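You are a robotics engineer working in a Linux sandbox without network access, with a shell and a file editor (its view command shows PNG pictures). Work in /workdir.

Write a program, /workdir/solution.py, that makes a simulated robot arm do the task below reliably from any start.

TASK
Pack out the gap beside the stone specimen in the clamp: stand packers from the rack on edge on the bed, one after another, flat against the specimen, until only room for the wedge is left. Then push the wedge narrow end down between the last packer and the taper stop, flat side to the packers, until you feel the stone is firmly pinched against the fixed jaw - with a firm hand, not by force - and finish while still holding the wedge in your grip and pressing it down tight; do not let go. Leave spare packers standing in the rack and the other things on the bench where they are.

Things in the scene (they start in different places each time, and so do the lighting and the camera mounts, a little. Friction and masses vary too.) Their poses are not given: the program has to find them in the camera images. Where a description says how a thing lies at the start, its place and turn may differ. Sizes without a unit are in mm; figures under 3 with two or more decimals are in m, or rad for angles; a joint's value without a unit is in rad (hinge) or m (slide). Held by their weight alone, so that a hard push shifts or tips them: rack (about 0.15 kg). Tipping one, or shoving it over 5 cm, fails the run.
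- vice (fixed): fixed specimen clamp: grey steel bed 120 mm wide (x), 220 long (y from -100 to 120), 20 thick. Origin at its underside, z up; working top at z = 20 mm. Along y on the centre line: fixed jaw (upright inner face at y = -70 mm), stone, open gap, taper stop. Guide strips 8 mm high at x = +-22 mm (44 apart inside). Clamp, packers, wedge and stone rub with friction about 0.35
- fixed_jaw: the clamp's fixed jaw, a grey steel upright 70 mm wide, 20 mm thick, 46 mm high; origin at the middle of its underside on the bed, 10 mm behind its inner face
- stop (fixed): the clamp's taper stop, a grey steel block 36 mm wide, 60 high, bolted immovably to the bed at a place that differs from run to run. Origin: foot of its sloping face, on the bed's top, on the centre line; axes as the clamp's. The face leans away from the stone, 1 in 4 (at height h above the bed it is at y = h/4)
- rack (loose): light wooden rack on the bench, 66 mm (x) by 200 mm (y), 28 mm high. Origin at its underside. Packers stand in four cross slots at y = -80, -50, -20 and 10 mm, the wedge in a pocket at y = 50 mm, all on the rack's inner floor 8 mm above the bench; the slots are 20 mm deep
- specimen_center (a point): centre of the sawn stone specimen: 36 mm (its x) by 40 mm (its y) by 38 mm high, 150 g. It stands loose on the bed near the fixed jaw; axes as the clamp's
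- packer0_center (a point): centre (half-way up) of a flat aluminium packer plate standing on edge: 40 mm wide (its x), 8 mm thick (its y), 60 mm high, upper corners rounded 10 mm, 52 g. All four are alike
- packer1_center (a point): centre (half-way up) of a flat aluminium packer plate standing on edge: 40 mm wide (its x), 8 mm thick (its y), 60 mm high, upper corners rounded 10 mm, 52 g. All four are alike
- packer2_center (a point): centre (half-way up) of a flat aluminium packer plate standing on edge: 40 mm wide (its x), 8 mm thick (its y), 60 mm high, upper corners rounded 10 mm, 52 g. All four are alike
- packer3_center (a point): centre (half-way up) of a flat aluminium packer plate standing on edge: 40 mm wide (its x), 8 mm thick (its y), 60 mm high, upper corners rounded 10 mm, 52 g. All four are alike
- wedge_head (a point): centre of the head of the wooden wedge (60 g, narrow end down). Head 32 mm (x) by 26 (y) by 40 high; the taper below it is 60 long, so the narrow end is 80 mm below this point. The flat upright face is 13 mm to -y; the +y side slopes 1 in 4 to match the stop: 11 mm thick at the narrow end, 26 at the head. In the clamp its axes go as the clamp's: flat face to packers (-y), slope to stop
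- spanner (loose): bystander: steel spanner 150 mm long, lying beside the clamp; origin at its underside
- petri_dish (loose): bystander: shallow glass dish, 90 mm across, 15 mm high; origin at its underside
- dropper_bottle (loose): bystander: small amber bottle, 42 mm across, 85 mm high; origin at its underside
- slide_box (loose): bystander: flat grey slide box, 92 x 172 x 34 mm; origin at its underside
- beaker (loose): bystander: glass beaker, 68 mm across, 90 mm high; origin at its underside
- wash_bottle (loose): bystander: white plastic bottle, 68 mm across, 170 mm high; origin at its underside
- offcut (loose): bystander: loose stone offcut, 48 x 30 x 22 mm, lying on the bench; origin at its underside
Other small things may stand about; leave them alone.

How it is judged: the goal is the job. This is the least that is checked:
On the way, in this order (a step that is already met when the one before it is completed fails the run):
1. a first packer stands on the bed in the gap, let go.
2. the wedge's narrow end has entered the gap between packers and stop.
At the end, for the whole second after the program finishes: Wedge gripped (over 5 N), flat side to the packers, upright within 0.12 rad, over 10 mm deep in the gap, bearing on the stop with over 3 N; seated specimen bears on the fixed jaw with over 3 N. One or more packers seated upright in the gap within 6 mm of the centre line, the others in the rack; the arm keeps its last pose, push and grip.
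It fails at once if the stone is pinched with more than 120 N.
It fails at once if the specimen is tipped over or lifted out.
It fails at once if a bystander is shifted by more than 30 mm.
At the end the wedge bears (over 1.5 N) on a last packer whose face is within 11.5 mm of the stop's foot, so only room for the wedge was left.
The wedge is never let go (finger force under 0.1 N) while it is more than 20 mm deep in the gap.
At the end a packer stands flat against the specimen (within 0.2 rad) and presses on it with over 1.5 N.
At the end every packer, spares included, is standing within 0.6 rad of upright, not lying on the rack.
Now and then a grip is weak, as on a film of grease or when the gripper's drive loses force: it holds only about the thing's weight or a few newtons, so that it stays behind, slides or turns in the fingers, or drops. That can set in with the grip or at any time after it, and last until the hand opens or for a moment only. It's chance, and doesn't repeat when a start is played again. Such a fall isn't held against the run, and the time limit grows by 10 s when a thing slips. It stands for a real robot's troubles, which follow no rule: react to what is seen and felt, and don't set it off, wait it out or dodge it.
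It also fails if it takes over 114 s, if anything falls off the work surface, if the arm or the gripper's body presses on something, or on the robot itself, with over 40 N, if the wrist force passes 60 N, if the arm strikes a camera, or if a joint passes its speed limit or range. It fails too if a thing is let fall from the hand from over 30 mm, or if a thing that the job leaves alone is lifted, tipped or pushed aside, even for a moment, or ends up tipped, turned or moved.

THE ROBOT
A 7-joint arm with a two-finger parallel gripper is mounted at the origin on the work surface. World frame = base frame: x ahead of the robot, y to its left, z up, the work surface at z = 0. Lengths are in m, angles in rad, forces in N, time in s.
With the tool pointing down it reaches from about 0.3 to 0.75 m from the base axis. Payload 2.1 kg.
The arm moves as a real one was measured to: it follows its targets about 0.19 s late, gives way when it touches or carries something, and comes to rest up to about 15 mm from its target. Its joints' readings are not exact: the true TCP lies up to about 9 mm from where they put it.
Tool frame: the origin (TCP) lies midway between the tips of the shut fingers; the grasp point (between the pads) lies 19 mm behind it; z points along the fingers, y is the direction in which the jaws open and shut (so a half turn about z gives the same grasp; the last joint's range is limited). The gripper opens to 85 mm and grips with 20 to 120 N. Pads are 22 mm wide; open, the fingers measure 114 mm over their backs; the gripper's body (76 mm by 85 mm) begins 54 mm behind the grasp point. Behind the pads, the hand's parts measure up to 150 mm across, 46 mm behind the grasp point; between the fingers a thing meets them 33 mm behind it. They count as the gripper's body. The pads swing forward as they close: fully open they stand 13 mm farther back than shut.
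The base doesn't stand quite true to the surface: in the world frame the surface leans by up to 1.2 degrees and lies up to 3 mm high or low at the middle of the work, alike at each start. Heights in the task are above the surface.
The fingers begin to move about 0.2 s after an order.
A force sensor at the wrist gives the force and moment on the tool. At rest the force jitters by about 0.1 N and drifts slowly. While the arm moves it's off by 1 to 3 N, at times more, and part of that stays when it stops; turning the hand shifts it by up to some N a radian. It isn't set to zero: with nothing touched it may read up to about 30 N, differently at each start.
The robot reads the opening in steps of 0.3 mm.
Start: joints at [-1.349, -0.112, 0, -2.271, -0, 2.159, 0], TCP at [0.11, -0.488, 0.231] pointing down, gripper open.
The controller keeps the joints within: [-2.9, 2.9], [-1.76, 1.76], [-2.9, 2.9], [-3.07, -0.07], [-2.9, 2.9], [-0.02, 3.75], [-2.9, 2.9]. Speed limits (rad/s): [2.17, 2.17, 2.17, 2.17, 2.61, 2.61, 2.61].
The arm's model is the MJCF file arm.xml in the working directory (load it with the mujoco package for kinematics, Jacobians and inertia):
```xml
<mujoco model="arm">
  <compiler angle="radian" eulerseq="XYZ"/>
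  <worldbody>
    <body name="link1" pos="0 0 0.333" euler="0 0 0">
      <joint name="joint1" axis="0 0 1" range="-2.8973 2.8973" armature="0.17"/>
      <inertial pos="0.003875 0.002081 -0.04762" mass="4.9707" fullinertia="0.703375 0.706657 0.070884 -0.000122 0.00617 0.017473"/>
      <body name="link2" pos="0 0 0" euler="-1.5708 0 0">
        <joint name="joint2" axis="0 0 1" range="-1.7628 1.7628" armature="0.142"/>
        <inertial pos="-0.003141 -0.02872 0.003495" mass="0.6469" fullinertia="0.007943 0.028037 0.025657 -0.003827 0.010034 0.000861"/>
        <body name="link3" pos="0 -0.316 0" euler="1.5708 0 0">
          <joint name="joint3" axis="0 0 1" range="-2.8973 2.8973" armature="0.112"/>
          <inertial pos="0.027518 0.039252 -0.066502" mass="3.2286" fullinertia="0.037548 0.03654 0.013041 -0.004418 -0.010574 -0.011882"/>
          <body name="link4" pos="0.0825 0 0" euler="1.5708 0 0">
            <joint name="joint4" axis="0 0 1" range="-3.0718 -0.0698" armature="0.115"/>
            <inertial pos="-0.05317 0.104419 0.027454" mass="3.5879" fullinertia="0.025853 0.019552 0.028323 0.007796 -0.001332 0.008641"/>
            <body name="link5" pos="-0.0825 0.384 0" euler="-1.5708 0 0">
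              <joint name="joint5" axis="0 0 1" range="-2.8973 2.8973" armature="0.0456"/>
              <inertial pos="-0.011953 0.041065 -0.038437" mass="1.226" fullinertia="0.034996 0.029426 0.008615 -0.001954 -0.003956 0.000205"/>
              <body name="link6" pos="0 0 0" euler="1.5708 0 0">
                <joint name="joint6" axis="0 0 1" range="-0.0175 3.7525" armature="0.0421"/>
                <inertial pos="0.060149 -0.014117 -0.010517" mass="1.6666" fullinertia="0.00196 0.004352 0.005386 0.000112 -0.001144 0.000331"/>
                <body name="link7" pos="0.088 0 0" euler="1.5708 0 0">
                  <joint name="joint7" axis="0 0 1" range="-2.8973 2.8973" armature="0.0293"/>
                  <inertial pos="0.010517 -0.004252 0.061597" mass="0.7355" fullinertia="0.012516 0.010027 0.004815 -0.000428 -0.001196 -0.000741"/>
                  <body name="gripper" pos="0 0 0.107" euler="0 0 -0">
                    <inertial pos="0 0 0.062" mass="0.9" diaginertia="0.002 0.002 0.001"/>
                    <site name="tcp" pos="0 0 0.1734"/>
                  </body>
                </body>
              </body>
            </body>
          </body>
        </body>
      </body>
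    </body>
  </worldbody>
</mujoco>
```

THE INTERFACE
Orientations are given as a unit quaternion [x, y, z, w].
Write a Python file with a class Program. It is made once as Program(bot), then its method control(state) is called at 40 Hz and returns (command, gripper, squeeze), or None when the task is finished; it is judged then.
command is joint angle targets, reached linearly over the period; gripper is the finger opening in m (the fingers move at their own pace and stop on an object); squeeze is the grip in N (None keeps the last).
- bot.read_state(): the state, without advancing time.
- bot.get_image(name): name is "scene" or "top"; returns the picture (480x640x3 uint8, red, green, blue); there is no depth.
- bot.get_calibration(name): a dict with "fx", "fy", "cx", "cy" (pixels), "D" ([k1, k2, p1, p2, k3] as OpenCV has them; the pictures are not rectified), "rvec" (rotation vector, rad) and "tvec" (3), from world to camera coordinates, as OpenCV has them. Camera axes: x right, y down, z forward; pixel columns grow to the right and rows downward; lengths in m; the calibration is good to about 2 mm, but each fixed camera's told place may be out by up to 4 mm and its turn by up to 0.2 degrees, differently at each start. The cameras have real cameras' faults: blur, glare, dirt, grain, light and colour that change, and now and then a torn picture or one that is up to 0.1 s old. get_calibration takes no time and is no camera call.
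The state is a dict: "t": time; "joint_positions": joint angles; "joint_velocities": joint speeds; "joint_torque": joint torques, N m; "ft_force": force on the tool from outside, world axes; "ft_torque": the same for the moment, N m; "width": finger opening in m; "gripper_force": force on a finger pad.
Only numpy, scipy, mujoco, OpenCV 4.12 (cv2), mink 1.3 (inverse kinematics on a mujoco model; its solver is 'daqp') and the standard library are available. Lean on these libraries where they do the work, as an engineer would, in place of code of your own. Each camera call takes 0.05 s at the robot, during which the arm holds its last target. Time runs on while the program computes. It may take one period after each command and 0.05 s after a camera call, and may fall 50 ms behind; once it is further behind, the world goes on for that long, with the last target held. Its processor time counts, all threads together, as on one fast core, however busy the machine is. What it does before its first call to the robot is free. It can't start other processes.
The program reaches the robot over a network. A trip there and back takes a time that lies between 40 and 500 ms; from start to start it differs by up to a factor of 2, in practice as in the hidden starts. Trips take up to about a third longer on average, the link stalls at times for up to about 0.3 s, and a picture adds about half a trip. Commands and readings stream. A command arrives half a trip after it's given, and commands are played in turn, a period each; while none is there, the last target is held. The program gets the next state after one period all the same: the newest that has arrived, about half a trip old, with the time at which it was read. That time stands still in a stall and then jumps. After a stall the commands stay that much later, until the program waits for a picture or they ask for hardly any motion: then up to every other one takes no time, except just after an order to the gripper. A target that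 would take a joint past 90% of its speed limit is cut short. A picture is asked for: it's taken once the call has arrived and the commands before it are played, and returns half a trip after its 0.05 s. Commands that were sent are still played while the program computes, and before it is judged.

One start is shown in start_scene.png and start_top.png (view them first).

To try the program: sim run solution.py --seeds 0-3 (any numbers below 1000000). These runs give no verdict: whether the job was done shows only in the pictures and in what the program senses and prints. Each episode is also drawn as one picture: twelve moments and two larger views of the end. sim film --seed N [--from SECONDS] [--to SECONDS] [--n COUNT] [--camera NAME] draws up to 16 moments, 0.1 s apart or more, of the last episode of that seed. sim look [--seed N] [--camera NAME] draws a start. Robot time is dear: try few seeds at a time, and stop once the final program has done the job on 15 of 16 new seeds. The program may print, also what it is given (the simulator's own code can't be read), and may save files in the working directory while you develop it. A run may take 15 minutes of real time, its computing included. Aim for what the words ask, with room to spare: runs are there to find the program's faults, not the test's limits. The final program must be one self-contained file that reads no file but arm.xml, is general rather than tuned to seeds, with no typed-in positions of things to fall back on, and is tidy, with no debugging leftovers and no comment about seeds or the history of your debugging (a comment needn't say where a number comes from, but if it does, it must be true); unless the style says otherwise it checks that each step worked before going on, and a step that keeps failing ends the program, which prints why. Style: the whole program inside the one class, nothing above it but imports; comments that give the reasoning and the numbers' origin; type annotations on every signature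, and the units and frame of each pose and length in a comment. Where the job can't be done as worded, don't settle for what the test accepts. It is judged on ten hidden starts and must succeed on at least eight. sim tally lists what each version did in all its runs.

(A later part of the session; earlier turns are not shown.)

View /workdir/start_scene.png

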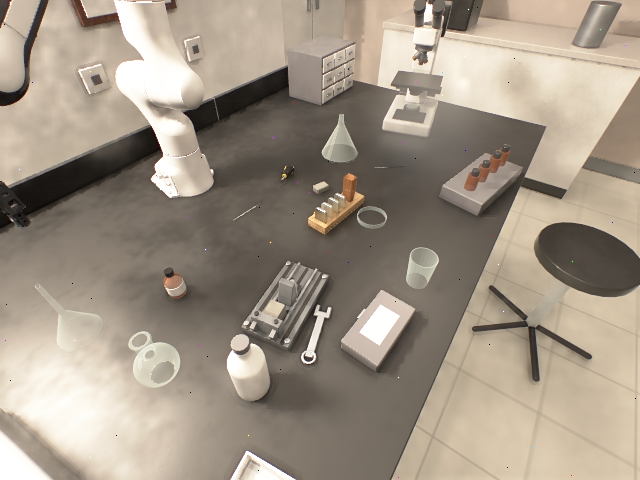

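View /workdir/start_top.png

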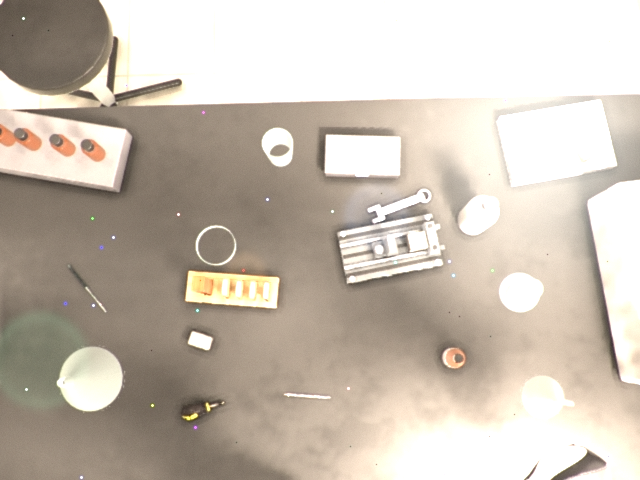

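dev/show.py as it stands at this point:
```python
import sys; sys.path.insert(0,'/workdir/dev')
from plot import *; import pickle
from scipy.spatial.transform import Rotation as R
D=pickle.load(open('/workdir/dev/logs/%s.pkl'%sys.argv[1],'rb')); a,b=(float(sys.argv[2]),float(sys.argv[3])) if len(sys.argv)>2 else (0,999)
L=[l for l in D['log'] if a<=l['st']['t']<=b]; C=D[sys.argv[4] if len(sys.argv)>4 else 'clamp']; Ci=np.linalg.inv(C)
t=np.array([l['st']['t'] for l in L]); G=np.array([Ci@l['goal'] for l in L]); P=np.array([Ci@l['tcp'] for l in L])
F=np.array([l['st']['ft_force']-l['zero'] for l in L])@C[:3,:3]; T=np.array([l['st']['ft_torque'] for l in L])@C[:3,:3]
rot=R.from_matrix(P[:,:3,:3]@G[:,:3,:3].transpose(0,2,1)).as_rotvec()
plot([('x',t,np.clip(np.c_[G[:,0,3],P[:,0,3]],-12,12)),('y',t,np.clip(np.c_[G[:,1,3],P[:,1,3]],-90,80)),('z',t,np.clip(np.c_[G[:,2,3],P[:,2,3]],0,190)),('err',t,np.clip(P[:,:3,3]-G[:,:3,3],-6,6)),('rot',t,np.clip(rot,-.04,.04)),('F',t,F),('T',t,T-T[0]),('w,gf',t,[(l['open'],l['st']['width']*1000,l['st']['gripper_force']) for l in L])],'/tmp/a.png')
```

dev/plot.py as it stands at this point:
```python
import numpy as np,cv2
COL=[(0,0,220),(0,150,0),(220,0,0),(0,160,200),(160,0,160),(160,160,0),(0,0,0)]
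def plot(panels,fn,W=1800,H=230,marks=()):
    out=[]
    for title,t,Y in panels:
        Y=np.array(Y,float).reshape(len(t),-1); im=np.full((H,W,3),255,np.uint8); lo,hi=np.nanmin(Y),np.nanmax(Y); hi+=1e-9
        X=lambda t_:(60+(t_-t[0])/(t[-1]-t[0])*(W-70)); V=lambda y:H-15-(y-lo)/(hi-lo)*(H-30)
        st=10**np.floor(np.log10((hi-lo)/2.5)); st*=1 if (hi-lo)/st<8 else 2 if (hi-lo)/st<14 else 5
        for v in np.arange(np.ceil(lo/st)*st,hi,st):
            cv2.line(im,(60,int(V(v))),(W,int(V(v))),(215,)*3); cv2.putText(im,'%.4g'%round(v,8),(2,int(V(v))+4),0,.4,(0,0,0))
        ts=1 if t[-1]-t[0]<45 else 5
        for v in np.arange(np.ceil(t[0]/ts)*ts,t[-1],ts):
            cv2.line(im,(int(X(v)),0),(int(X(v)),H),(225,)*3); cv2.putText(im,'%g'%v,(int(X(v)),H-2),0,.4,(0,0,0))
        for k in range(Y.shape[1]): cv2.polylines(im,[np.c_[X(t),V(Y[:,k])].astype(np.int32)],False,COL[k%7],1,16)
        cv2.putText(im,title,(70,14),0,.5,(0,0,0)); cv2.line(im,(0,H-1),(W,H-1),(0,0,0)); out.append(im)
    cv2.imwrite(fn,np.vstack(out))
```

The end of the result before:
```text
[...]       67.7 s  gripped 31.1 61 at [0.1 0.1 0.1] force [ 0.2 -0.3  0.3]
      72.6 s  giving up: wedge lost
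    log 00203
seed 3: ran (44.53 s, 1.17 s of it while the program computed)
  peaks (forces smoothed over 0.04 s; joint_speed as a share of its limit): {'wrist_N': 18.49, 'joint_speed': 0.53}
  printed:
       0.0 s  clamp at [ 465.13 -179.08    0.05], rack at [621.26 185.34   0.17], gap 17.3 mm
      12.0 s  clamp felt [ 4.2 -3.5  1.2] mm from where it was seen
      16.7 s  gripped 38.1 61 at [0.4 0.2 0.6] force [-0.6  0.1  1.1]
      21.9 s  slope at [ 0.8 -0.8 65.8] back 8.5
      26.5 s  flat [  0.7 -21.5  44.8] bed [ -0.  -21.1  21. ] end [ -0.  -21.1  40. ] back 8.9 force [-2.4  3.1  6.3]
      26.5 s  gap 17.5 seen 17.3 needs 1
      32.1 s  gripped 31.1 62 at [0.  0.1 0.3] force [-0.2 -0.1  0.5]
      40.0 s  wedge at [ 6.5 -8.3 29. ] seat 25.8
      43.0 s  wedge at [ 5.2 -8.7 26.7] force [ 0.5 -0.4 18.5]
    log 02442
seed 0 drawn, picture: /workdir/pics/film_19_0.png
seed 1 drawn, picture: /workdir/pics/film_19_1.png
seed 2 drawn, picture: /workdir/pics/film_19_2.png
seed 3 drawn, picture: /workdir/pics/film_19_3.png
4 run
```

```bash
cd /workdir; python dev/show.py 00203 40 75; cp /tmp/a.png /tmp/b.png; python dev/show.py 00744 30 55; sim film --seed 2 --from 67 --to 73 --n 12
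```

View /tmp/a.png

View /tmp/b.png

View /workdir/pics/film_19_2.png

View /workdir/pics/film_19_1.png

```text
picture: /workdir/pics/part_0_2.png
```

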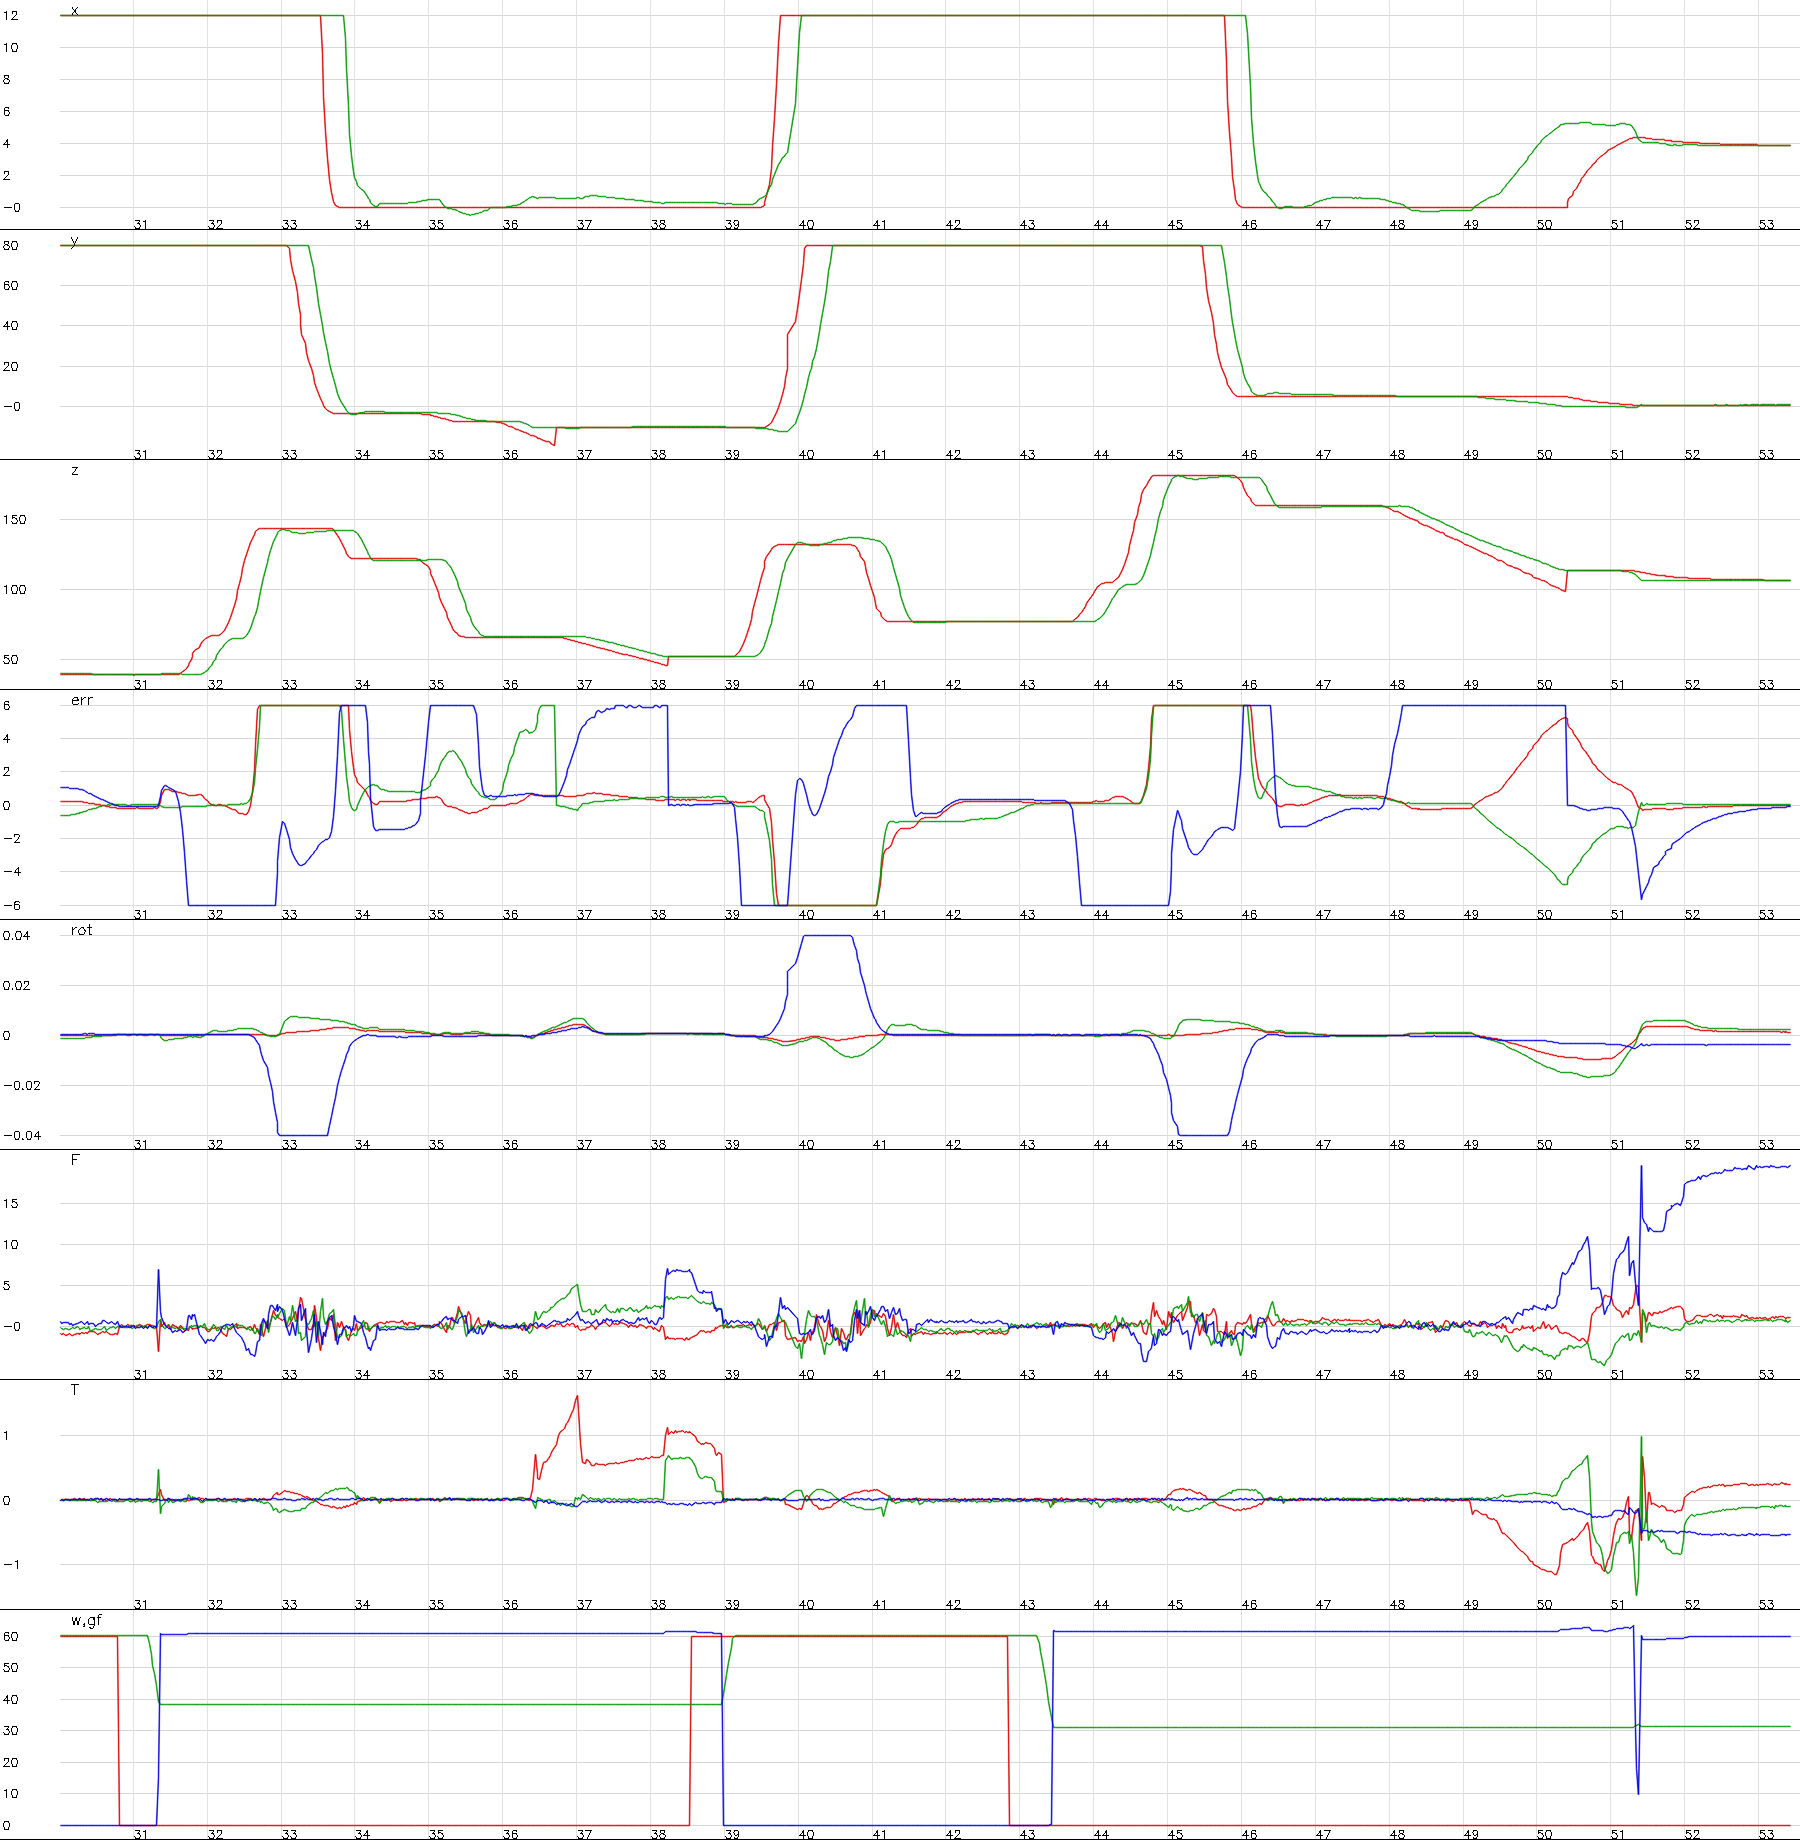

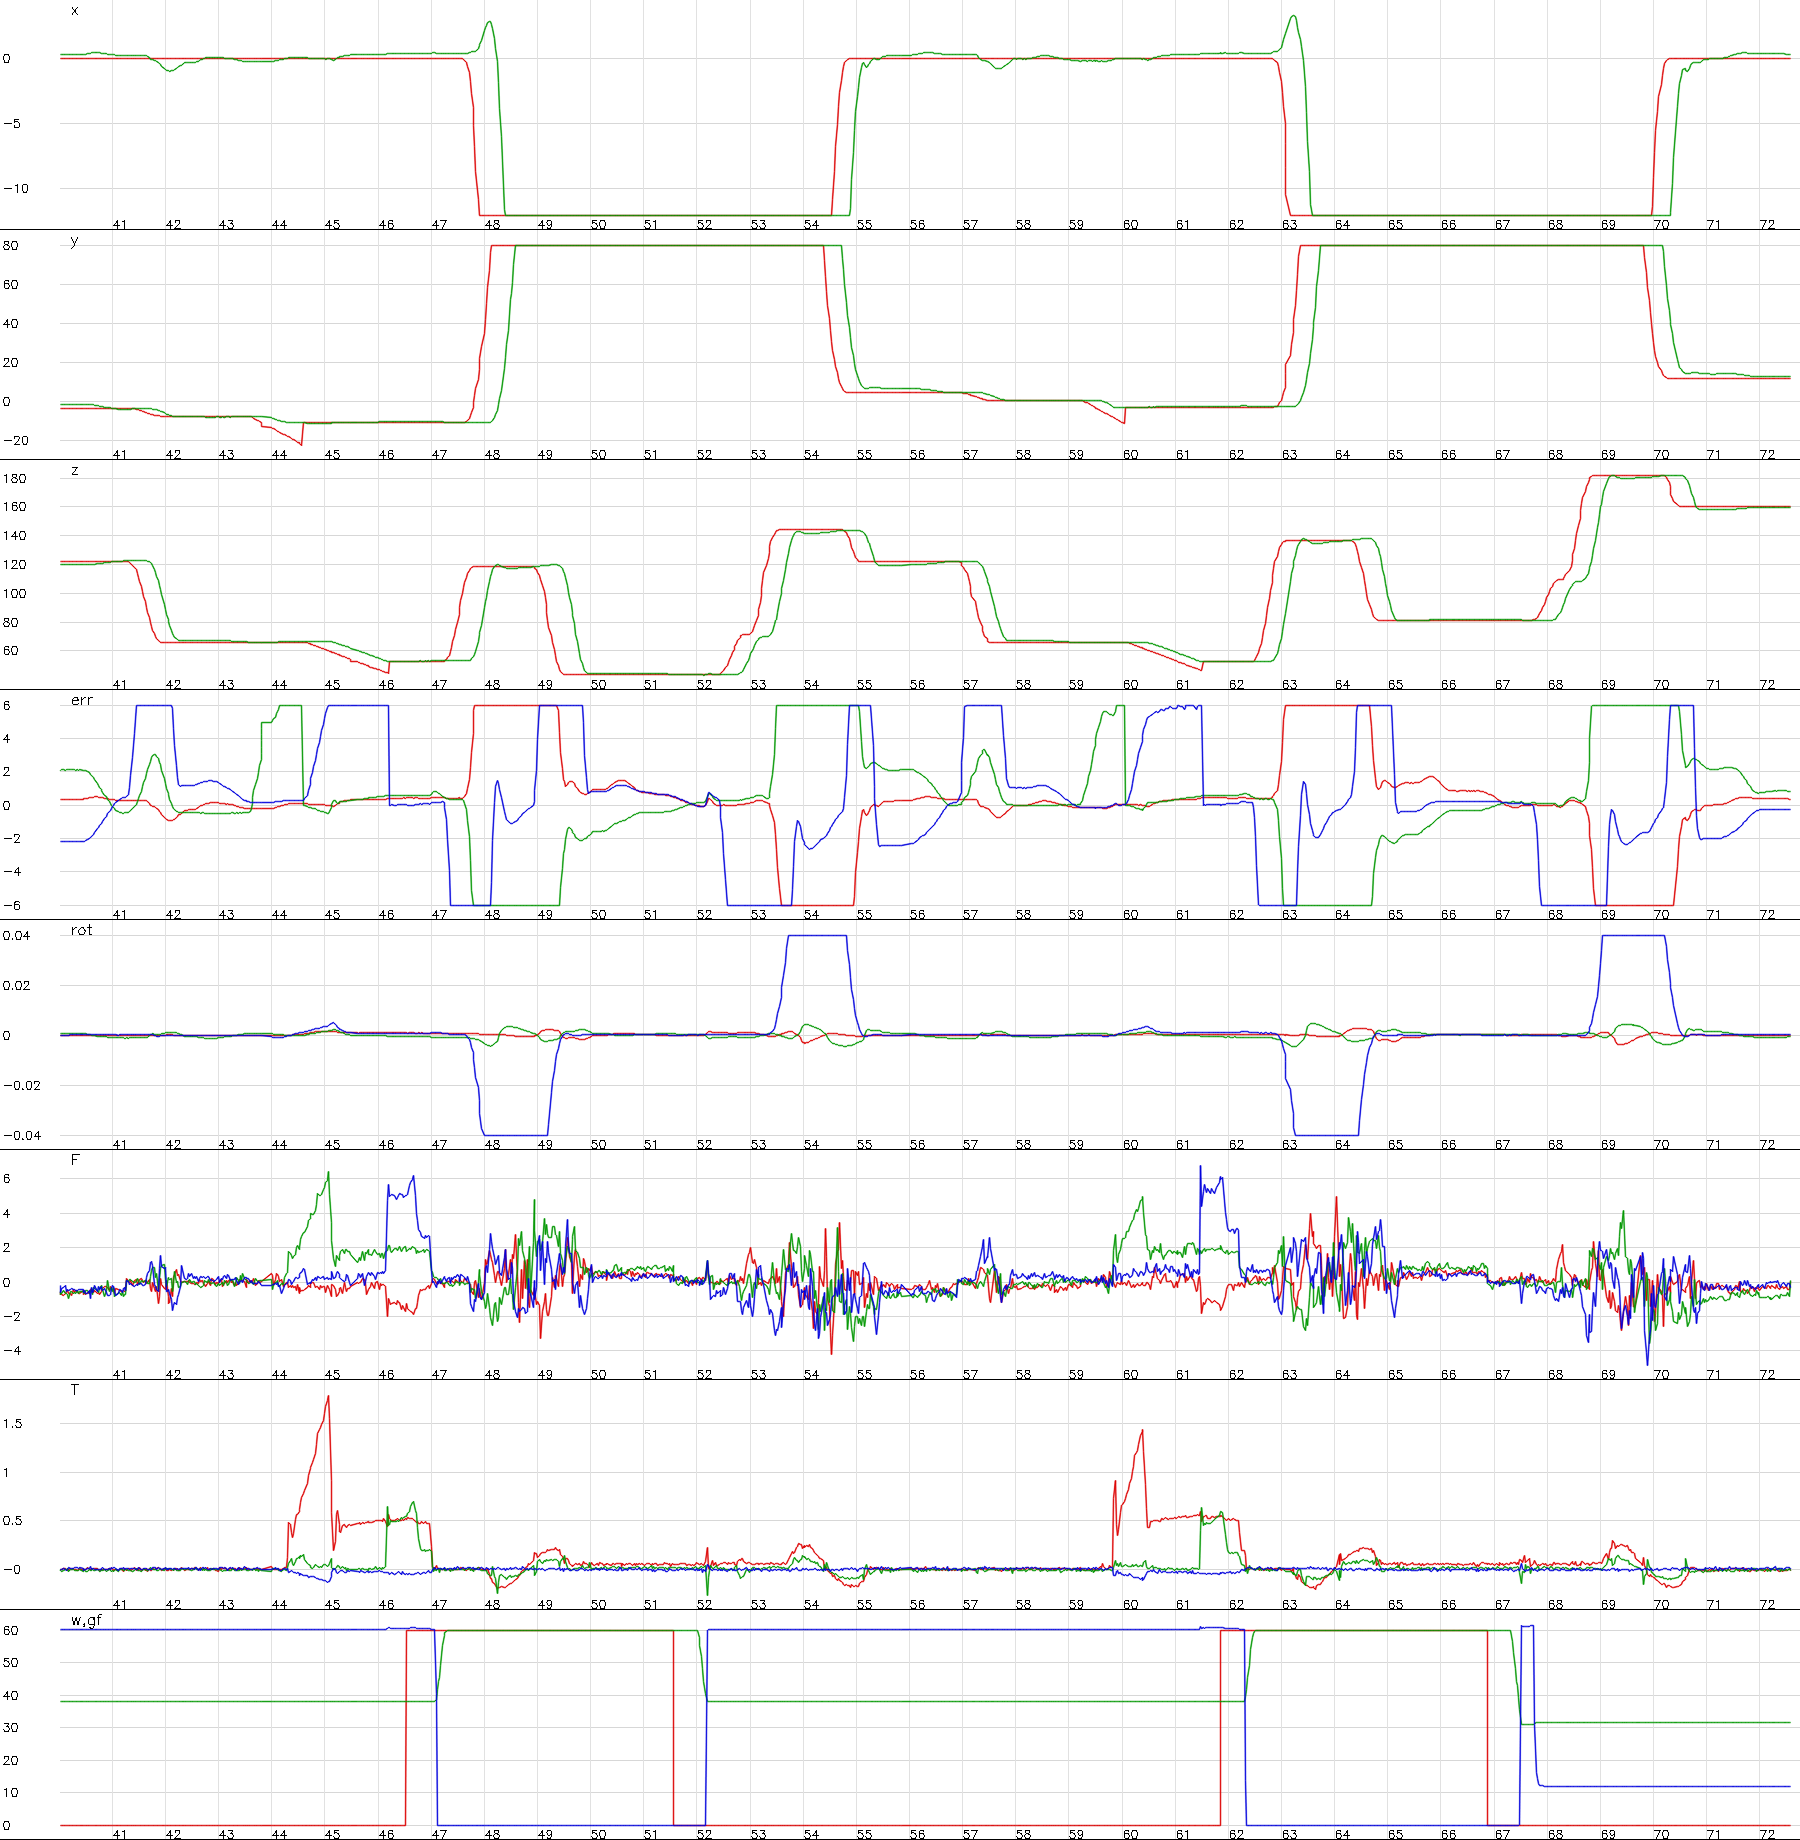

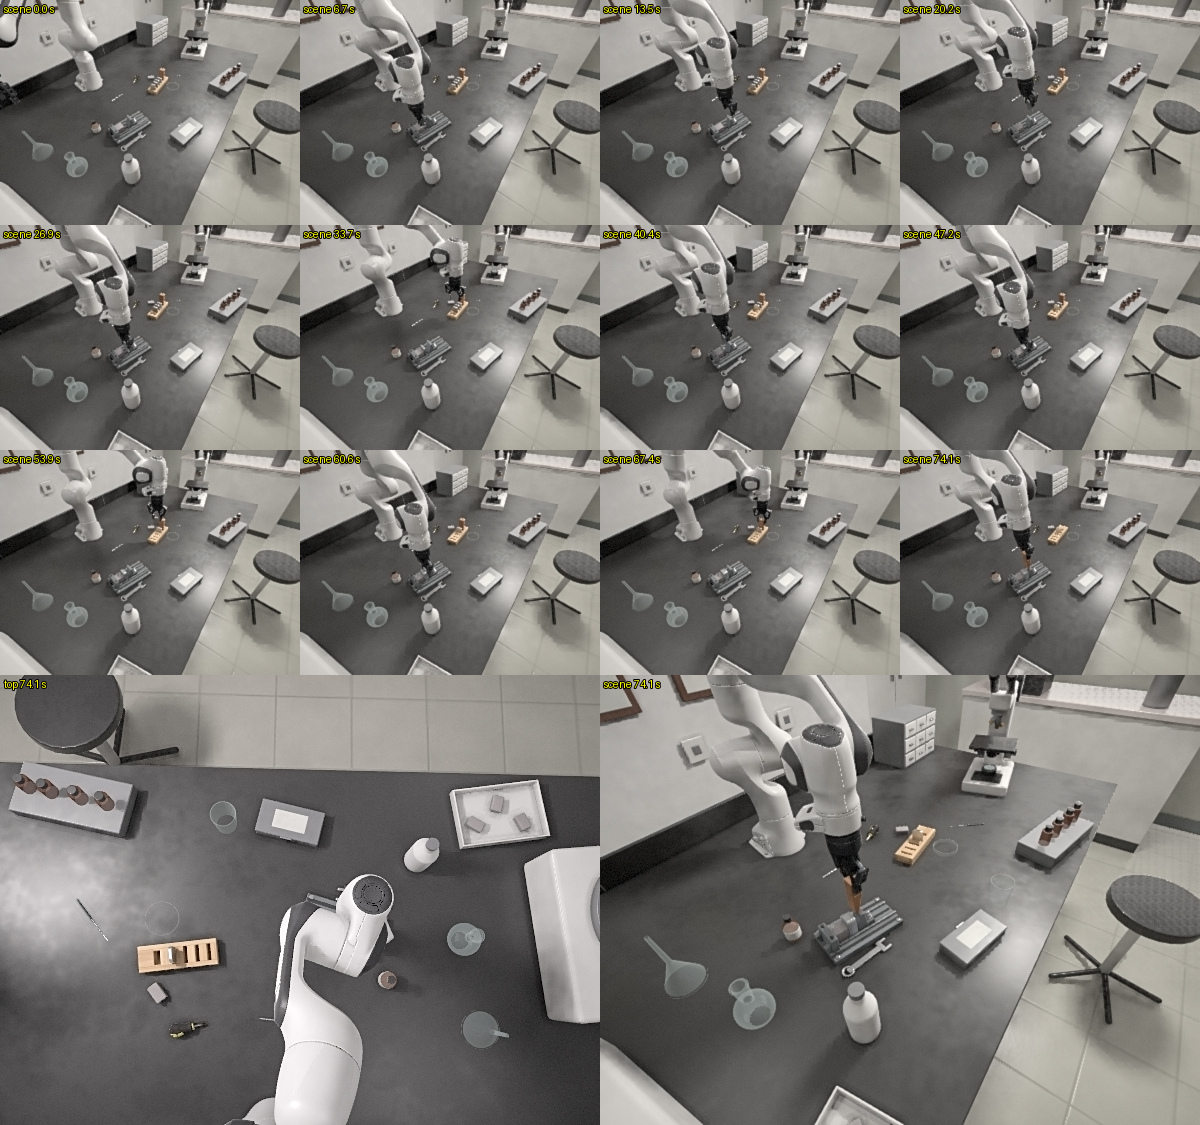

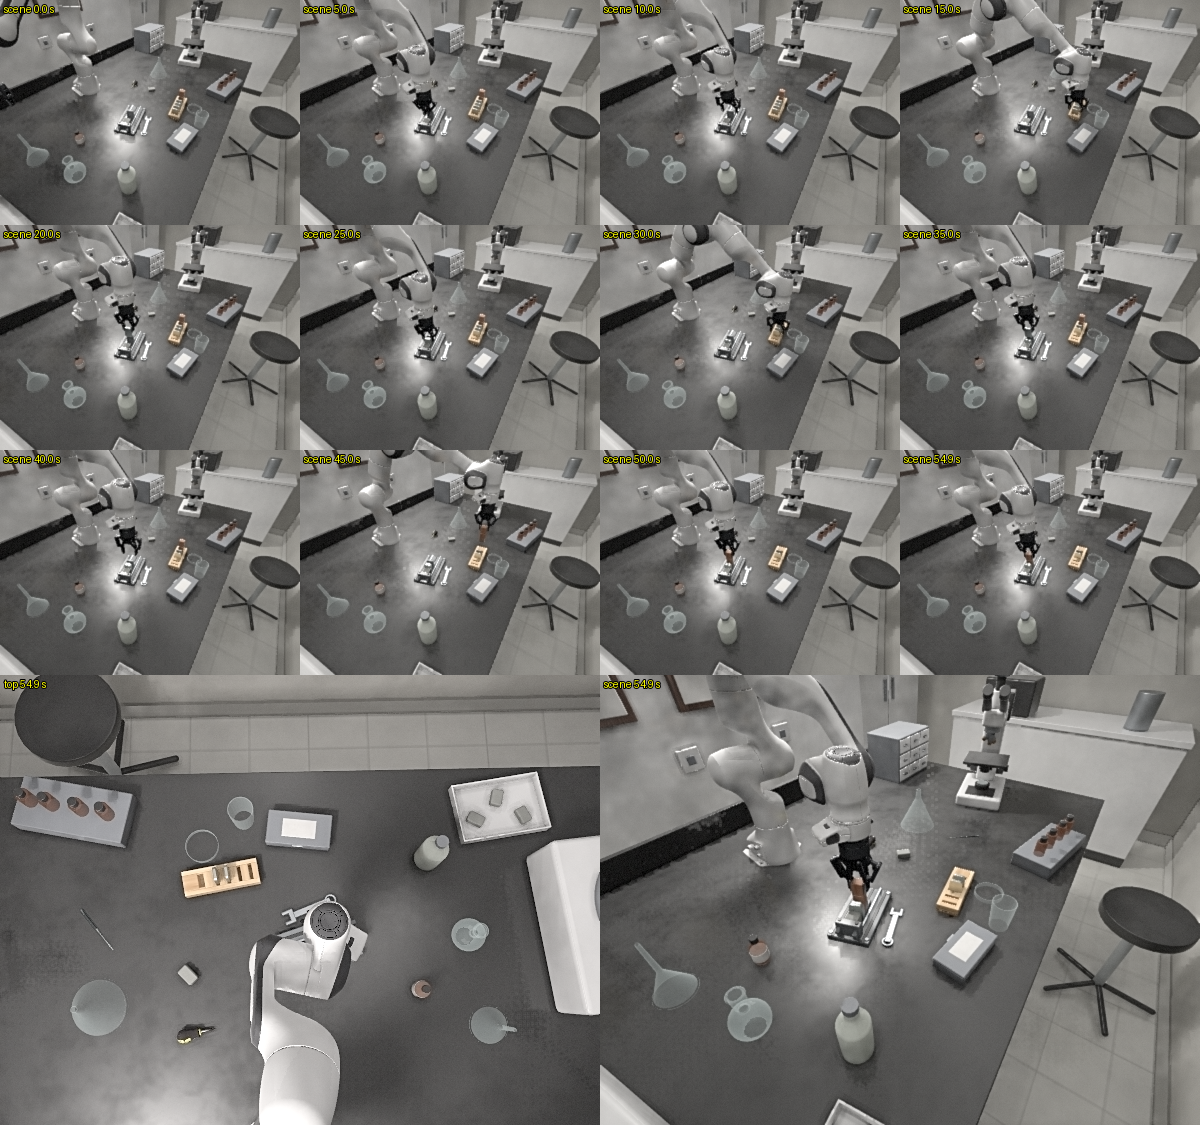

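```bash
cd /workdir; cat > /tmp/s.py <<'E'
import sys,glob; sys.path[:0]=['/workdir/dev','/workdir']
from plot import *; import pickle,mujoco,solution
from scipy.ndimage import gaussian_filter1d as gf
P=solution.Program
np.set_printoptions(suppress=True,precision=3,linewidth=150)
m=mujoco.MjModel.from_xml_path('arm.xml'); d=mujoco.MjData(m)
rows=[]
for fn in glob.glob('dev/logs/*.pkl'):
  L=pickle.load(open(fn,'rb'))['log'][1:-1]
  ts=np.array([l['st']['t'] for l in L]); u,ix=np.unique(ts,return_index=True); L=[L[i] for i in ix]
  Q=np.array([l['st']['joint_positions'] for l in L]); V=np.array([l['st']['joint_velocities'] for l in L]); T=np.array([l['st']['joint_torque'] for l in L])
  acc=np.gradient(gf(V,1,axis=0),u,axis=0)
  for i,l in enumerate(L):
    if l['tcp'][2,3]<112 or u[i]<6 or l['tcp'][2,3]<165 and 25<l['st']['width']*1000<34: continue
    d.qpos[:]=Q[i]; d.qvel[:]=V[i]; mujoco.mj_forward(m,d); r=np.zeros(7); mujoco.mj_mulM(m,d,r,acc[i])
    rows.append(np.r_[V[i],T[i]-d.qfrc_bias-r,d.qfrc_bias,l['st']['gripper_force']>5,Q[i]])
R=np.array(rows)
for j in range(7):
  for sg in(1,-1):
    o=[]
    for lo,hi in((.006,.02),(.02,.06),(.06,.2),(.2,2)):
      s=(sg*R[:,j]>lo)&(sg*R[:,j]<hi)&(R[:,21]==0); o+=[np.median(R[s,7+j]) if s.sum()>5 else np.nan]
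      s=(sg*R[:,j]>lo)&(sg*R[:,j]<hi)&(R[:,21]==1); o+=[np.median(R[s,7+j]) if s.sum()>5 else np.nan]
    s=(sg*R[:,j]>.01)
    print(j,sg,np.array(o),np.polyfit(R[s,14+j],R[s,7+j],1) if s.sum()>9 else '')
for fn in glob.glob('dev/logs/*.pkl'):
  D=pickle.load(open(fn,'rb')); L=D['log']; print(fn)
  for t,mm in D['msgs']:
    if mm[:4] in('grip','flat'): print(mm[:4],1000*[l for l in L if l['st']['t']>=t][0]['trim'])
E
python -W ignore /tmp/s.py
```

```text
0 1 [0.404   nan 0.465   nan 0.522   nan 0.371   nan] [0.505 0.359]
0 -1 [   nan -1.007    nan -1.01     nan -0.92     nan -0.752] [ 0.432 -0.865]
1 1 [ 0.093 -0.615  0.192 -0.058  0.202  0.111  0.349  0.113] [-0.014 -0.319]
1 -1 [-1.848 -2.186 -1.949 -2.256 -1.946 -2.171 -1.922 -2.361] [ 0.031 -1.328]
2 1 [  nan 0.462   nan   nan   nan   nan   nan   nan] [0.501 0.444]
2 -1 [-0.646 -0.363    nan -0.248    nan    nan    nan    nan] [ 0.444 -0.444]
3 1 [1.394 1.549 1.466 1.833 1.522 1.827 1.394 1.655] [ 0.265 -3.805]
3 -1 [-0.239  0.054 -0.355 -0.096 -0.46  -0.166 -0.311 -0.07 ] [ 0.166 -3.526]
4 1 [nan nan nan nan nan nan nan nan] 
4 -1 [nan nan nan nan nan nan nan nan] 
5 1 [0.942 0.949 0.947 0.965 0.935 0.981 0.996 0.954] [-0.443  2.004]
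5 -1 [-0.34  -0.288 -0.327 -0.285 -0.319 -0.291 -0.342 -0.237] [-0.118 -0.016]
6 1 [0.398   nan 0.405   nan 0.402   nan 0.402   nan] [3.744 0.399]
6 -1 [   nan -0.403    nan -0.404    nan -0.404    nan -0.407] [-5.665 -0.398]
dev/logs/00744.pkl
grip [1.616 1.585 0.188 0.236 0.008 1.796 1.738]
flat [ 0.689 -0.721 -0.122  0.044  0.015  0.24   0.188]
grip [ 1.802  1.913 -0.085  0.937  0.028 -0.055  1.692]
flat [ 0.32  -0.463  0.27   0.484  0.033 -0.503  0.045]
grip [ 2.103 -0.369  0.318 -0.261  0.046  0.813  2.15 ]
dev/logs/00203.pkl
grip [ 2.331  2.541  1.632 -1.235 -0.026  5.902  3.197]
flat [ 0.425 -0.327 -0.033 -0.989 -0.062  1.94   0.774]
grip [ 2.091  2.573  1.89  -0.777 -0.093  5.786  3.167]
flat [-2.833 -0.129  2.894 -0.068 -0.118  1.954 -0.811]
grip [ 3.31   2.786  0.664 -0.551 -0.145  5.774  3.265]
flat [-2.541  0.598  2.498 -0.048 -0.167  2.632 -0.855]
grip [ 2.798  0.541  1.31  -0.649 -0.187  3.656  3.403]
dev/logs/02442.pkl
grip [ 2.004  0.996  0.112 -0.217 -0.039  0.953  2.234]
flat [-0.324 -0.989  0.702  0.333 -0.082  0.083 -0.492]
grip [ 1.907 -0.109  0.818 -0.206 -0.115  0.809  2.339]
dev/logs/02713.pkl
grip [ 1.626  0.871  0.268 -1.102 -0.018  3.751  1.926]
flat [ 0.627 -0.255  0.383 -0.394 -0.025  2.585  0.656]
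grip [ 0.627 -0.255  0.383 -0.394 -0.025  2.585  0.656]
flat [-0.519  0.198 -0.044 -0.292 -0.039  2.589 -1.101]
grip [ 1.917  0.936  0.033 -0.552 -0.053  2.524  2.01 ]
flat [ 0.332 -0.024  0.522 -0.024 -0.057  2.097  0.476]
grip [ 0.889 -0.239  0.513  0.155 -0.061  1.982  1.11 ]
```

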